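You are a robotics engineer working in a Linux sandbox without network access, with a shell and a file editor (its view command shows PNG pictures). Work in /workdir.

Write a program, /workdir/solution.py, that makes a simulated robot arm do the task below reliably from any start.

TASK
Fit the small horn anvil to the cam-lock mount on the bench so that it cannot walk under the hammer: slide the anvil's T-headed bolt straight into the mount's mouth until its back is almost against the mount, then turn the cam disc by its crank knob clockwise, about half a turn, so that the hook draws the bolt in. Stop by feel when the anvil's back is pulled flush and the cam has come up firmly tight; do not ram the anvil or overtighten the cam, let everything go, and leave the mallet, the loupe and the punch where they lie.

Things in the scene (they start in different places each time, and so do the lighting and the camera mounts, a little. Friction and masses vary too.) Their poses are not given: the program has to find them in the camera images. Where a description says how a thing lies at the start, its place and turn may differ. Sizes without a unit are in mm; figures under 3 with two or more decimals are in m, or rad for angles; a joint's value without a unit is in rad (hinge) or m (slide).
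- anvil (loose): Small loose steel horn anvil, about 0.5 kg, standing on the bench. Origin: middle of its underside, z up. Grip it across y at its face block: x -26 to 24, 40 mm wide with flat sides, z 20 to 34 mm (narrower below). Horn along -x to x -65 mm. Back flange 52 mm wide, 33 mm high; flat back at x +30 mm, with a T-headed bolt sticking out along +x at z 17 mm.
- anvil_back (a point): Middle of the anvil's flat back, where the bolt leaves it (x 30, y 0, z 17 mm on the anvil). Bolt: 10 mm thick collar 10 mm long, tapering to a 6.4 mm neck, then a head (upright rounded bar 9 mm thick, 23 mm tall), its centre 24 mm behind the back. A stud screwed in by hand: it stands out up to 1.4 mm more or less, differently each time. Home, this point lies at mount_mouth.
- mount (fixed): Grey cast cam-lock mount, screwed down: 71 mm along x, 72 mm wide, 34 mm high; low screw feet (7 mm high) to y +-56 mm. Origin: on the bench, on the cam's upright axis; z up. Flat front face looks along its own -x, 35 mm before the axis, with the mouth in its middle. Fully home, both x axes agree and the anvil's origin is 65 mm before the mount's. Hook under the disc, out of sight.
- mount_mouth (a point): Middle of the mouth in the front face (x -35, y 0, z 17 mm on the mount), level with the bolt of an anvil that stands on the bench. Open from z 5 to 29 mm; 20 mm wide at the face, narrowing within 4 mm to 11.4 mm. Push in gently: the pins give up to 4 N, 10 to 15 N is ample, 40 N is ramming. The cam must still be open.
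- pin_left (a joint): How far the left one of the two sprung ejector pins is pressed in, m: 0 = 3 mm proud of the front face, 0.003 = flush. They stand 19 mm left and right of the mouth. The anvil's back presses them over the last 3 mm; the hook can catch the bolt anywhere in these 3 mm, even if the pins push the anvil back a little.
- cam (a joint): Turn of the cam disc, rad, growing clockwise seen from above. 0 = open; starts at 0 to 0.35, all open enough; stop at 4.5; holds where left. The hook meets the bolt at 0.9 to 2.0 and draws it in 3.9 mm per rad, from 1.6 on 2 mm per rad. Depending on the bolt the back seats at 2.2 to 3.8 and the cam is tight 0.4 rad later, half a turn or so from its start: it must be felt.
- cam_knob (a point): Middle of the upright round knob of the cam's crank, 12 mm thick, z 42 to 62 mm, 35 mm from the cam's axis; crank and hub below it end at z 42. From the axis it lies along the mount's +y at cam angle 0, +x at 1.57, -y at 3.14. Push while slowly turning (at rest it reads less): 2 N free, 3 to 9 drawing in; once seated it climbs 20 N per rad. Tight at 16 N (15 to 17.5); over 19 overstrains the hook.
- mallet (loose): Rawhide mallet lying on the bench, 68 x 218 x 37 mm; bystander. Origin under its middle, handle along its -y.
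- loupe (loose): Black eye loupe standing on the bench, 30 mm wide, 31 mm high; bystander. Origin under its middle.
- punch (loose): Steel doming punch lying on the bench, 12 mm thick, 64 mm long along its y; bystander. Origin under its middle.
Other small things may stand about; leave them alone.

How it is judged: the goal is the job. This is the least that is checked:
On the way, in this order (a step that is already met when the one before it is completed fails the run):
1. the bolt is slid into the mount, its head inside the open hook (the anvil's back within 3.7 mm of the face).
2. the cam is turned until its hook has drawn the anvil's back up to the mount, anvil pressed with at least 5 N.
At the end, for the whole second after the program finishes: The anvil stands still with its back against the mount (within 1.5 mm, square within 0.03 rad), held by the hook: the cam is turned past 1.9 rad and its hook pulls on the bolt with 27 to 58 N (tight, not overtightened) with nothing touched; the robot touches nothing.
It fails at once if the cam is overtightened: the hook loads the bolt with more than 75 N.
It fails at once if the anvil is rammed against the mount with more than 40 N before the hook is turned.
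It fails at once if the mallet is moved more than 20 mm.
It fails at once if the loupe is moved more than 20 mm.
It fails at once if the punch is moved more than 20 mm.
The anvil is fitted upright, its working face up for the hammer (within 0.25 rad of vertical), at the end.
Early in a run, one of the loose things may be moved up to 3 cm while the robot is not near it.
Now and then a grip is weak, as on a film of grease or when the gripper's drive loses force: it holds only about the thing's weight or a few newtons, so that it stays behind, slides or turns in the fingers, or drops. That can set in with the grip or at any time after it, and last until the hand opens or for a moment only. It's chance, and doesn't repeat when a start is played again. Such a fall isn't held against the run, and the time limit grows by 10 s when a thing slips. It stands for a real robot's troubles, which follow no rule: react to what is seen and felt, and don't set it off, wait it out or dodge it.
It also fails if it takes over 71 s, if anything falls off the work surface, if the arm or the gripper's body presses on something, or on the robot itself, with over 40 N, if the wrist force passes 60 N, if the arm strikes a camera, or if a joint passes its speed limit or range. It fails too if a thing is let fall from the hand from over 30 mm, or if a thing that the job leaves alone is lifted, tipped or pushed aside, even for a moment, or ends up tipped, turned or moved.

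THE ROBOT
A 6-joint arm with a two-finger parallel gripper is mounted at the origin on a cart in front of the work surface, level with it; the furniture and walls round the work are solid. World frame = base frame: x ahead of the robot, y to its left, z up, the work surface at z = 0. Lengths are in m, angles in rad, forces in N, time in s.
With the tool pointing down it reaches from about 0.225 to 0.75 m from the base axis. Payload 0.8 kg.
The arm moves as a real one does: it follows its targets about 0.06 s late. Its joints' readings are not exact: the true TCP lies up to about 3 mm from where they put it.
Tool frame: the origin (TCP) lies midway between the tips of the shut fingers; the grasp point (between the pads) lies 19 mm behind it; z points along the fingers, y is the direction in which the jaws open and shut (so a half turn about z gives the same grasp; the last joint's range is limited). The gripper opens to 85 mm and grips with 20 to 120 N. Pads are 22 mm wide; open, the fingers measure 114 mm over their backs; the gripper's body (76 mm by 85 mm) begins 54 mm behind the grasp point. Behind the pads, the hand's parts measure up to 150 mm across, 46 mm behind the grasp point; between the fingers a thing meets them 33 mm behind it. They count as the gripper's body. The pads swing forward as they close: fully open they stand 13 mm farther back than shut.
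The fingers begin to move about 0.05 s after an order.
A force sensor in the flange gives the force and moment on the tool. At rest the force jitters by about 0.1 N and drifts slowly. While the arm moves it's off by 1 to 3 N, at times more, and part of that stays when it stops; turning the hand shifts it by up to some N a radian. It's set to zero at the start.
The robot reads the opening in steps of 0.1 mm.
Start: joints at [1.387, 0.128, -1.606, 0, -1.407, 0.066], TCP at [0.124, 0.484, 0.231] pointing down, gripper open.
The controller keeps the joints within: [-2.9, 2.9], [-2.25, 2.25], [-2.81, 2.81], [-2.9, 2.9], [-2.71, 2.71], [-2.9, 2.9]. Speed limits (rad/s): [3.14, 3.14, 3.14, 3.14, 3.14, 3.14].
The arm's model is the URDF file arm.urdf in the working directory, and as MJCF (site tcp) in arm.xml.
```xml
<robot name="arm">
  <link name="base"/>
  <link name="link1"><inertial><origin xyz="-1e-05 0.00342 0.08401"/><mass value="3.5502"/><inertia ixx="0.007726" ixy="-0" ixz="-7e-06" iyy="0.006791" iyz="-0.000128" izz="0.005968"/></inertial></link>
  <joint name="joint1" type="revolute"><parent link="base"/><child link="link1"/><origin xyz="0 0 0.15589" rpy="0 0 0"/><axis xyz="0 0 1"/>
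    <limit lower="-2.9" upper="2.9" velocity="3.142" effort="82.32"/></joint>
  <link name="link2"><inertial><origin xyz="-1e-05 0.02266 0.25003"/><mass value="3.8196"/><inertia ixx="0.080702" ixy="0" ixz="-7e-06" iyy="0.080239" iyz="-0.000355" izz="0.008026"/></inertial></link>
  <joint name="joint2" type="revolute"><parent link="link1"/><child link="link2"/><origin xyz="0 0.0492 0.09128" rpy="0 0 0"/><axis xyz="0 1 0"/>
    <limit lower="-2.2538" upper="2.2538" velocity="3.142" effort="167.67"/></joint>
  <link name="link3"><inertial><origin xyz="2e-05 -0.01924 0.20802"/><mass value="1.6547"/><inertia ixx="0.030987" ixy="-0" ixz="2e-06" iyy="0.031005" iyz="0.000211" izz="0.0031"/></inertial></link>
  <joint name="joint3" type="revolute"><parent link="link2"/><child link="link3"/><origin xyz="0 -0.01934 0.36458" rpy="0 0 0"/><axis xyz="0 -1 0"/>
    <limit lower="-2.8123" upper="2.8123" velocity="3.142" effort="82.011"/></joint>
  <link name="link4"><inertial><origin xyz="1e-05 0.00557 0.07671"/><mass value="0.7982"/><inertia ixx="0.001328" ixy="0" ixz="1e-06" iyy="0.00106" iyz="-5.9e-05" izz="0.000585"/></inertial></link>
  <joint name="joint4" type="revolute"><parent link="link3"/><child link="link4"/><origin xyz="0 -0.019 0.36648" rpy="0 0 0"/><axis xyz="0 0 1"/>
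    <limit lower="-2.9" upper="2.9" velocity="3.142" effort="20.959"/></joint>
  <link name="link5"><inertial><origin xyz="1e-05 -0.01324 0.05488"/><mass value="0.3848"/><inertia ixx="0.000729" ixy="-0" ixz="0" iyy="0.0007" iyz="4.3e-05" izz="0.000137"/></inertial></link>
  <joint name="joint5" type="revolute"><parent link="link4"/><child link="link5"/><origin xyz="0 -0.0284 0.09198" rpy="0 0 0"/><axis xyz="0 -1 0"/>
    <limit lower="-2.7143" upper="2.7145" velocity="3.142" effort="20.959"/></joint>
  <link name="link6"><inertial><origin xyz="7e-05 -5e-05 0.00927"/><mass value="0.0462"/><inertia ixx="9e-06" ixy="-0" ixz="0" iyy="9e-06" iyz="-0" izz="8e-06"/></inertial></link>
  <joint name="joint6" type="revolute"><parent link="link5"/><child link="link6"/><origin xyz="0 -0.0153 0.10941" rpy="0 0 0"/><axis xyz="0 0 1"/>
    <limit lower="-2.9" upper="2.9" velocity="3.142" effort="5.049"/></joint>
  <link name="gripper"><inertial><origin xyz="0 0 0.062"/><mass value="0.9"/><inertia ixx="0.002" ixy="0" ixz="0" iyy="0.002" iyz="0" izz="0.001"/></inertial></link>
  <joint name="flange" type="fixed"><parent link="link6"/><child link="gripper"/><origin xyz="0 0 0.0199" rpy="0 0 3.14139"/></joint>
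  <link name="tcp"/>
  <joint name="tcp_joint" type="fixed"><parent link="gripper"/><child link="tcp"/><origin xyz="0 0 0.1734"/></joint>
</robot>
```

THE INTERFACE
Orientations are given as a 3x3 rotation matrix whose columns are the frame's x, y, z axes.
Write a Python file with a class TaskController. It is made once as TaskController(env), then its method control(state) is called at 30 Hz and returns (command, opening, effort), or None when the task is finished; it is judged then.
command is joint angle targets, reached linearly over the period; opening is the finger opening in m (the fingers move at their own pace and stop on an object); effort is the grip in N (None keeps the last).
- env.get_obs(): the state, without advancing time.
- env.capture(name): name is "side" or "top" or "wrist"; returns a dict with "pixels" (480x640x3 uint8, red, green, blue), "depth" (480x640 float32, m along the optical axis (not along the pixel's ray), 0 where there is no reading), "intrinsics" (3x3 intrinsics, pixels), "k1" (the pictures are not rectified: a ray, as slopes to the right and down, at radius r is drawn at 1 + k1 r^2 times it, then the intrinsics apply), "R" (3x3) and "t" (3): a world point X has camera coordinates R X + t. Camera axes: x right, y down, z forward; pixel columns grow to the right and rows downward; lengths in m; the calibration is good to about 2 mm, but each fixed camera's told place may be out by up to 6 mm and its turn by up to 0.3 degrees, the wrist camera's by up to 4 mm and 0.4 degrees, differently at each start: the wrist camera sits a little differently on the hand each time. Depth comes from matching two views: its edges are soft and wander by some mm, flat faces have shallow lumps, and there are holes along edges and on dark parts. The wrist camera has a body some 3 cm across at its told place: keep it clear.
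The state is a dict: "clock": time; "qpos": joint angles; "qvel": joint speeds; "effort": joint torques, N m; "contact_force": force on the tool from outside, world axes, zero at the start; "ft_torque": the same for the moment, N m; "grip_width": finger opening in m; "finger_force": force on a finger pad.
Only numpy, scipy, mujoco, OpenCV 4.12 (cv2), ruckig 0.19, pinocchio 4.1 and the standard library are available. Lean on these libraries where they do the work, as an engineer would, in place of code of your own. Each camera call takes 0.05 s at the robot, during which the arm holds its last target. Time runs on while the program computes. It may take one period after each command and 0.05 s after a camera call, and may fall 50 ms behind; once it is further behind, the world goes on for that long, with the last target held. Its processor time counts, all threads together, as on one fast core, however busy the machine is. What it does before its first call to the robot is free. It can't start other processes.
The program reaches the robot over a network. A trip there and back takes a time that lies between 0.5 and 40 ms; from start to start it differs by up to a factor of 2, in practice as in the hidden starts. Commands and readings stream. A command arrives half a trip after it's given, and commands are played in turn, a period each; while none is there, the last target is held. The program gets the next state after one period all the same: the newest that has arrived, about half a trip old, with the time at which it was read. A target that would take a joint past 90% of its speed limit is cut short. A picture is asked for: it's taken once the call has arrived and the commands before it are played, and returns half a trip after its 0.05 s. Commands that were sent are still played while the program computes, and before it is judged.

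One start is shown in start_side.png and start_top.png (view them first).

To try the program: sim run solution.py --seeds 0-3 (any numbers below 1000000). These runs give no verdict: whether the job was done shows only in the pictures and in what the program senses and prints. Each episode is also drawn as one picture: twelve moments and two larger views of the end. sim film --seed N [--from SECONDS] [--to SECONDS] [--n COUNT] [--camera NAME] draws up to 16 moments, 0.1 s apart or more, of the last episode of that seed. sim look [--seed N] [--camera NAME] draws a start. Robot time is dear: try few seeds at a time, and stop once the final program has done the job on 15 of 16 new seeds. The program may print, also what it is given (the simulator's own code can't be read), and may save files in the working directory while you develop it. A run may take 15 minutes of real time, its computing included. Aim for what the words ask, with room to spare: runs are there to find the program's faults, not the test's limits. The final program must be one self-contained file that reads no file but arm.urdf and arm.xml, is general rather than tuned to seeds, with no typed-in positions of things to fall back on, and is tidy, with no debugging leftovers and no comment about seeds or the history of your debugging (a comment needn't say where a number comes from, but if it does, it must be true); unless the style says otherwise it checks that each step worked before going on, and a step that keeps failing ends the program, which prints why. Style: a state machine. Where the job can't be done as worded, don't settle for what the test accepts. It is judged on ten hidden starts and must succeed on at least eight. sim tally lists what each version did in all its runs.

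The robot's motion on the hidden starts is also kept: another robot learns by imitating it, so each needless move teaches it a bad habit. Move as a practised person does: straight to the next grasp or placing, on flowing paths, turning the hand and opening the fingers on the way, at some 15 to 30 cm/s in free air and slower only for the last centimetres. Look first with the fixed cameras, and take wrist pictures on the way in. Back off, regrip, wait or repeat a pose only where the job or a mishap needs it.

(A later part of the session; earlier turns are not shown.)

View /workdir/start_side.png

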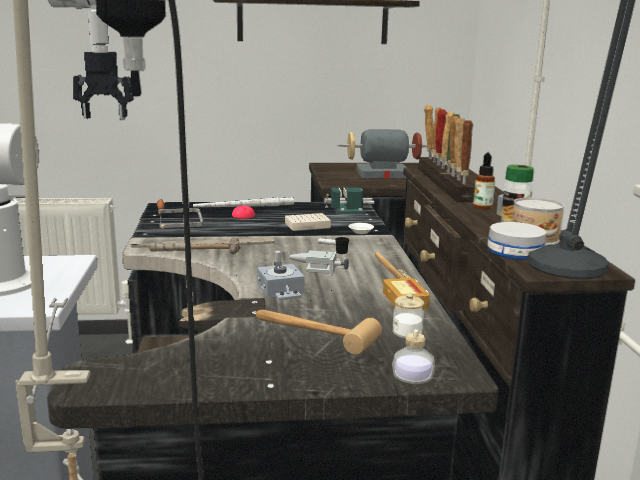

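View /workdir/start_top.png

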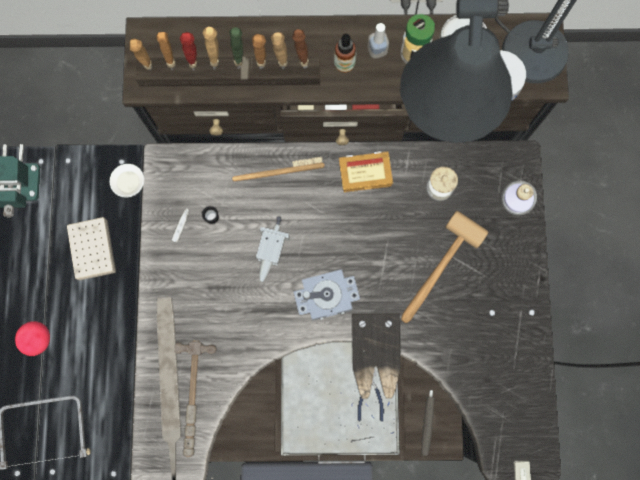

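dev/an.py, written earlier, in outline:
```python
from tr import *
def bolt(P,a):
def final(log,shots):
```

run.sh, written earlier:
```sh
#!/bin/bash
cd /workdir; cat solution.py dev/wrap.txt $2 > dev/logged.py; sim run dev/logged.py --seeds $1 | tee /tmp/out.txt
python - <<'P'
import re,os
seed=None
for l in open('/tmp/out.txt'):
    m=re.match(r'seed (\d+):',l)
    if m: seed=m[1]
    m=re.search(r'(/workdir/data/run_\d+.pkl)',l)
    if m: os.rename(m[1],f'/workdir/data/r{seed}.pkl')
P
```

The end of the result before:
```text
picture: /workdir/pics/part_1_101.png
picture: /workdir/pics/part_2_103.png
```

```bash
cd /workdir; dev/run.sh 101,103 | grep -v APPROACH; cd dev; cat > lane.py <<'E'
from an import *
o=[]
for s in sys.argv[1:]:
    log,shots=pickle.load(open(f'../data/r{s}.pkl','rb')); M=log[-1]['mount']; row=[]
    print([(x[0],x[1],round(x[2],1)) for x in shots])
    X=S.place(M,S.grid(np.arange(.04,-.2,-.0005),np.arange(.1,-.14,-.0005),.012))
    for x,kind in ((shots[1],0),(shots[3],0),([x for x in shots if x[0]=='LINE_UP'][0],0),([x for x in shots if x[1]=='wrist'][-3],0),([x for x in shots if x[1]=='wrist'][-3],1),(shots[1],1)):
        P=S.Picture(x[3]);
        if x[1]=='top': P.level(S.Bench.POINTS[::4,::4])
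        c,h=P.sample(X); im=c[...,::-1].astype(np.uint8).copy() if kind==0 else col(np.nan_to_num(h),-.005,.035,np.isfinite(h))
        for xx in (-35,-93.5,-119.5): cv2.line(im,(0,int((40-xx)*2)),(30,int((40-xx)*2)),(0,0,255))
        cv2.rectangle(im,(160,int((40+63.5)*2)),(240,int((40+119.5)*2)),(0,255,0)); row.append(im)
    o+= [np.hstack(row[:3]),np.hstack(row[3:])]
cv2.imwrite('/tmp/m.png',np.vstack(o))
E
python lane.py 101 103
```

View /tmp/m.png

```text
seed 101: ran (10.02 s)
  peaks (forces smoothed over 0.04 s; joint_speed as a share of its limit): {'wrist_N': 16.71, 'joint_speed': 0.29}
  printed:
    5.9 s, LINE_UP: the grip gave way, or the anvil bumped; going to PUT_DOWN
    /workdir/data/run_553737571.pkl
seed 103: ran (10.38 s)
  peaks (forces smoothed over 0.04 s; joint_speed as a share of its limit): {'wrist_N': 18.0, 'joint_speed': 0.24}
  printed:
    6.3 s, LINE_UP: the grip gave way, or the anvil bumped; going to PUT_DOWN
    /workdir/data/run_572699066.pkl
seed 101 drawn, picture: /workdir/pics/film_40_101.png
seed 103 drawn, picture: /workdir/pics/film_40_103.png
2 run
[('SURVEY', 'wrist', 0.0), ('SURVEY', 'top', 0.0), ('APPROACH', 'wrist', 2.6), ('GRASP', 'top', 3.4), ('LINE_UP', 'wrist', 5.5), ('APPROACH', 'wrist', 6.3), ('APPROACH', 'wrist', 6.8), ('APPROACH', 'wrist', 7.2), ('APPROACH', 'wrist', 7.7), ('APPROACH', 'wrist', 8.2), ('DONE', 'wrist', 8.6), ('DONE', 'top', 8.6)]
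[('SURVEY', 'wrist', 0.0), ('SURVEY', 'top', 0.0), ('APPROACH', 'wrist', 2.5), ('GRASP', 'top', 3.4), ('LINE_UP', 'wrist', 5.8), ('APPROACH', 'wrist', 6.6), ('APPROACH', 'wrist', 7.1), ('APPROACH', 'wrist', 7.6), ('APPROACH', 'wrist', 8.1), ('APPROACH', 'wrist', 8.6), ('DONE', 'wrist', 9.0), ('DONE', 'top', 9.0)]
```

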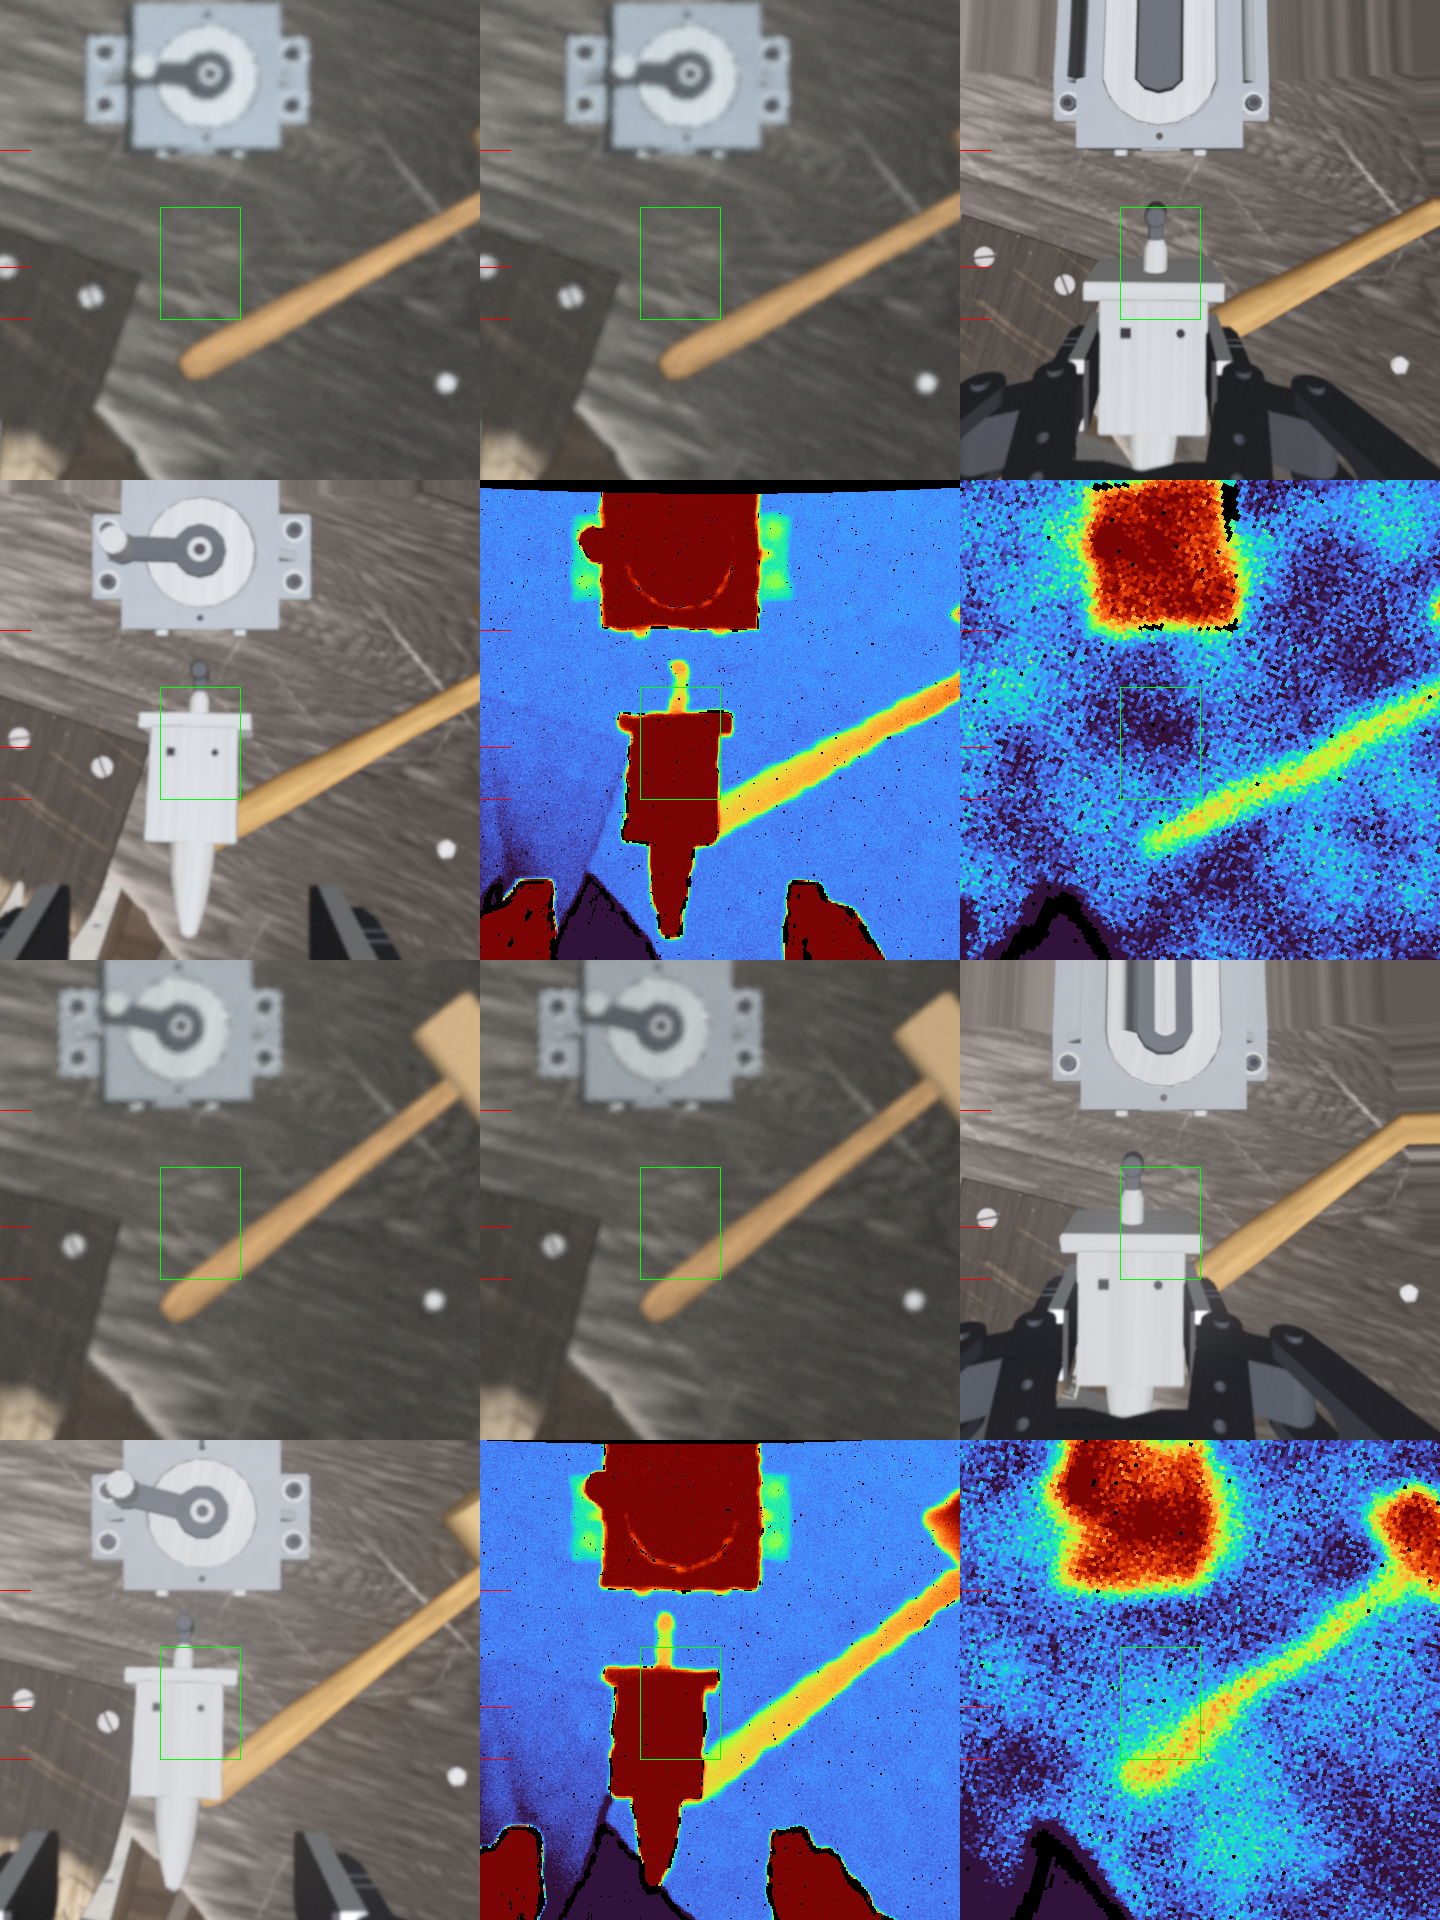

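```bash
cd /workdir; mkdir -p /tmp/looks; time (for s in $(seq 200 339); do f=$(sim look --seed $s --camera top | awk '{print $2}'); mv $f /tmp/looks/$s.png; done); cat > dev/surv.py <<'E'
import cv2,numpy as np,glob
def grad(im):
    g=cv2.GaussianBlur(cv2.cvtColor(im,cv2.COLOR_BGR2GRAY).astype(np.float32),(0,0),.8); return g
ref=cv2.imread('/workdir/start_top.png'); 
def crop(im,c,a,h,w=None,s=1):
    M=cv2.getRotationMatrix2D(c,a,s); M[:,2]+=np.array([h,h])-c; return cv2.warpAffine(im,M,(2*h+1,w or 2*h+1),flags=cv2.INTER_CUBIC)
T={a:grad(crop(ref,(327.,294.),a-14.5,24)) for a in range(-28,29,2)}
out=[]
for f in sorted(glob.glob('/tmp/looks/*.png')):
    im=cv2.imread(f); g=grad(im)[150:350,180:440]
    sc,a,loc=max((r.max(),a,np.unravel_index(r.argmax(),r.shape)) for a,t in T.items() for r in [cv2.matchTemplate(g,t,cv2.TM_CCOEFF_NORMED)])
    c=np.array([loc[1]+204.,loc[0]+174.]); M=cv2.getRotationMatrix2D(tuple(c),-a,1.74*.6); M[:,2]+=np.array([60,26])-c
    v=cv2.warpAffine(im,M,(120,135),flags=cv2.INTER_CUBIC); cv2.rectangle(v,(48,26+38),(72,26+72),(0,255,0)); cv2.putText(v,f[-7:-4],(0,12),0,.4,(0,255,255)); out.append(v)
cv2.imwrite('/tmp/m.png',np.vstack([np.hstack(out[i:i+14]) for i in range(0,140,14)]))
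E
python dev/surv.py
```

View /tmp/m.png

```text

real	9m8.841s
user	0m5.967s
sys	0m1.677s
```

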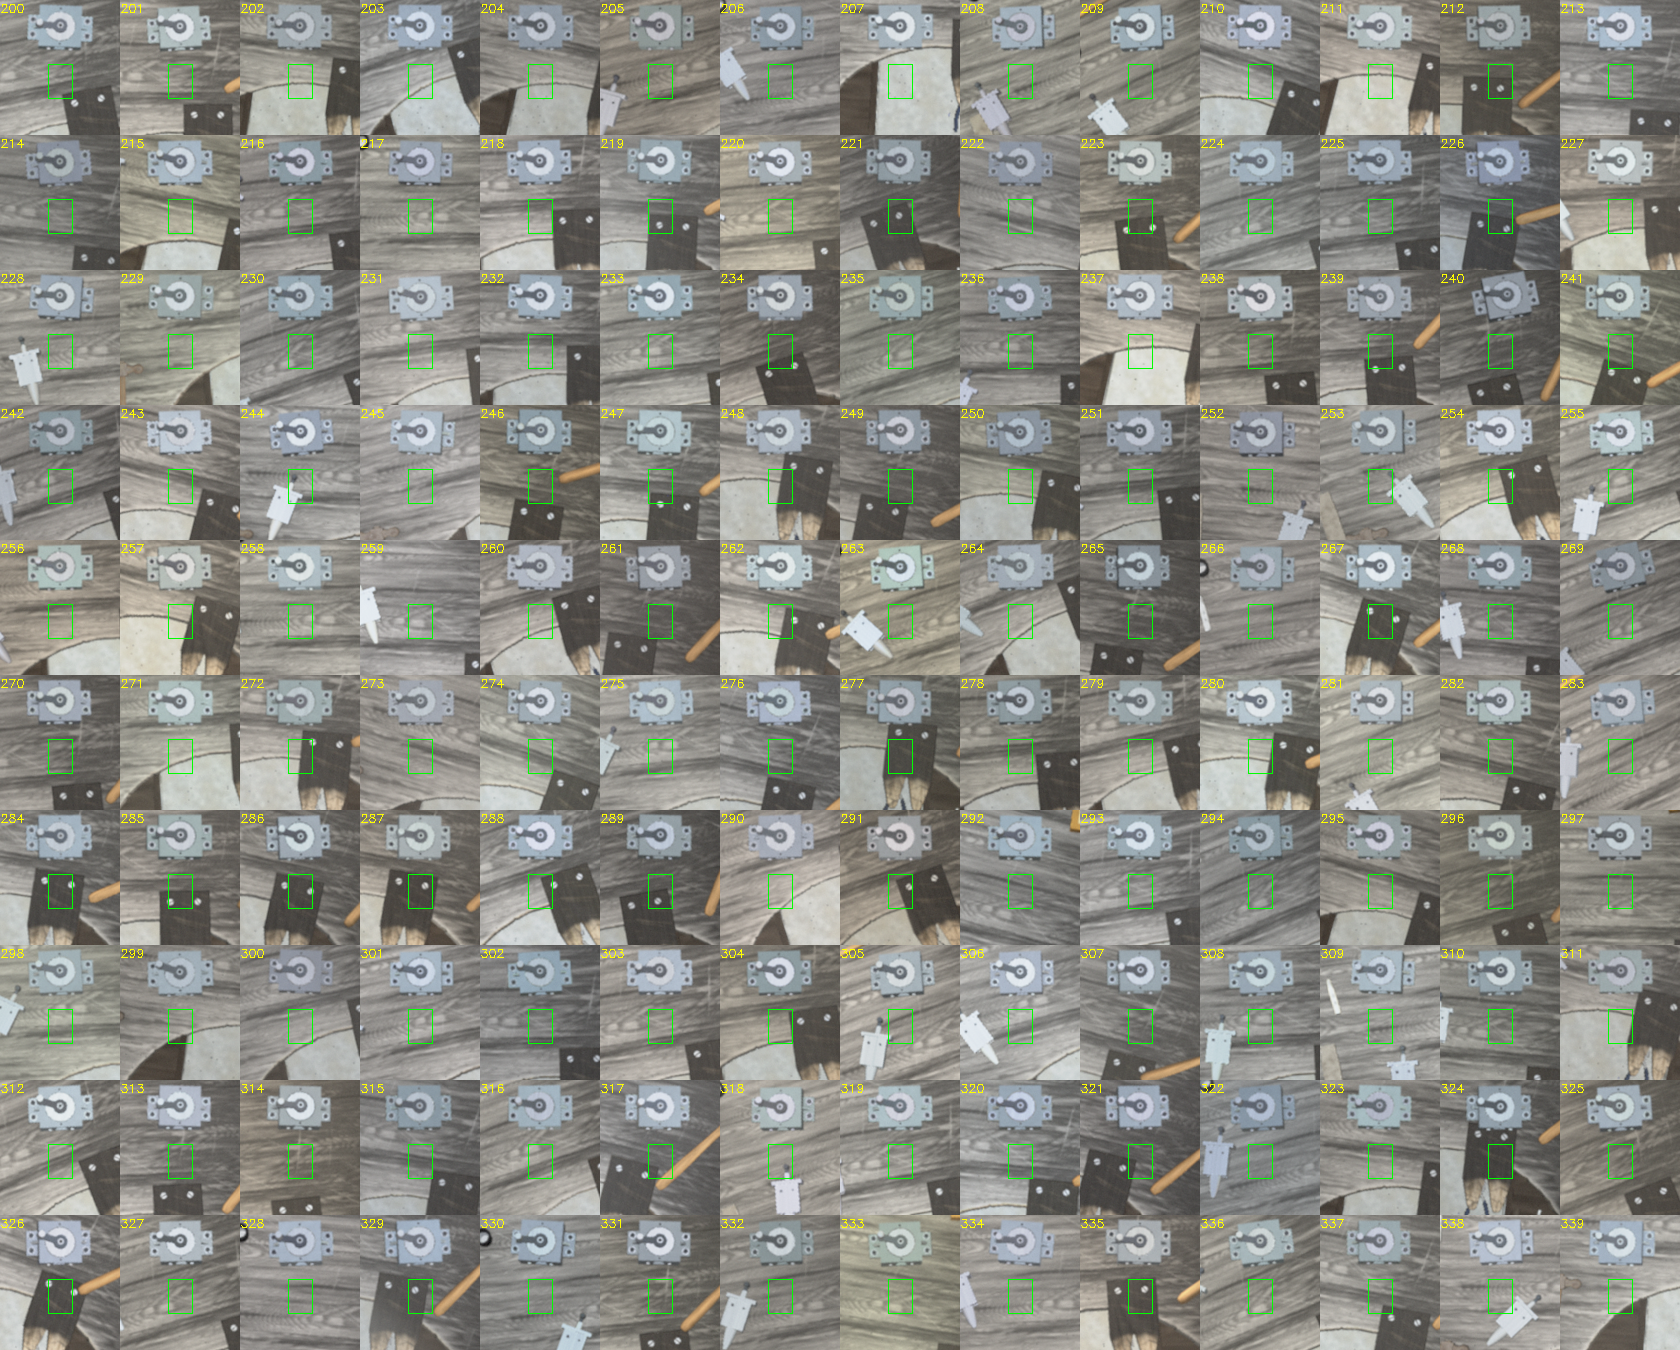

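```bash
cd /workdir; dev/run.sh 207,277,290
```

```text
seed 207: ran (33.84 s)
  peaks (forces smoothed over 0.04 s; joint_speed as a share of its limit): {'wrist_N': 15.16, 'joint_speed': 0.31}
  printed:
    7.2 s, LINE_UP: the anvil did not meet the bench; going to PUT_DOWN
    13.6 s, LINE_UP: the anvil did not meet the bench; going to PUT_DOWN
    19.9 s, LINE_UP: the anvil did not meet the bench; going to PUT_DOWN
    26.2 s, LINE_UP: the anvil did not meet the bench; going to PUT_DOWN
    FAILED in LINE_UP: the anvil did not meet the bench, after 4 retries
     APPROACH@0.0 GRASP@3.6 CARRY@3.8 LINE_UP@6.0 PUT_DOWN@7.2 REGRIP@10.3 APPROACH@10.7 GRASP@11.0 CARRY@11.2 LINE_UP@12.4 PUT_DOWN@13.6 REGRIP@16.6 APPROACH@17.0 GRASP@17.3 CARRY@17.5 LINE_UP@18.7 PUT_DOWN@19.9 REGRIP@22.9 APPROACH@23.2 GRASP@23.6 CARRY@23.8 LINE_UP@25.0 PUT_DOWN@26.2 REGRIP@29.1 APPROACH@29.5 GRASP@29.9 CARRY@30.1 LINE_UP@31.2 DONE@32.4
    /workdir/data/run_90871173.pkl
seed 277: ran (17.42 s)
  peaks (forces smoothed over 0.04 s; joint_speed as a share of its limit): {'wrist_N': 15.61, 'joint_speed': 0.52}
  printed:
      after release [-67.726, 0.627, -0.099, -0.005] cam 0.113 hold [1.439, -2.112, 12.8, -0.004] lift 0.022
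      camera error [-0.8 -1.8  0. ]
    cam tight at 3.64 rad with 13.7 N on the knob
    done: gap 0.5 mm, 0.002 rad off square
     APPROACH@0.0 GRASP@3.3 CARRY@3.5 LINE_UP@5.8 INSERT@6.7 RELEASE@8.4 TAKE_KNOB@8.6 TIGHTEN@10.8 LEAVE@15.1 DONE@15.9
    /workdir/data/run_147027623.pkl
seed 290: ran (16.07 s)
  peaks (forces smoothed over 0.04 s; joint_speed as a share of its limit): {'wrist_N': 18.08, 'joint_speed': 0.55}
  printed:
      after release [-66.548, 0.167, -0.46, 0.005] cam 0.31 hold [4.058, 1.419, 12.137, -0.002] lift 0.022
      camera error [-0.9  1.8  0. ]
    cam tight at 3.66 rad with 15.5 N on the knob
    done: gap 0.7 mm, 0.005 rad off square
     APPROACH@0.0 GRASP@3.0 CARRY@3.2 LINE_UP@4.8 INSERT@5.8 RELEASE@7.4 TAKE_KNOB@7.6 TIGHTEN@9.8 LEAVE@13.8 DONE@14.6
    /workdir/data/run_428319205.pkl
seed 207 drawn, picture: /workdir/pics/film_43_207.png
seed 277 drawn, picture: /workdir/pics/film_43_277.png
seed 290 drawn, picture: /workdir/pics/film_43_290.png
3 run
```

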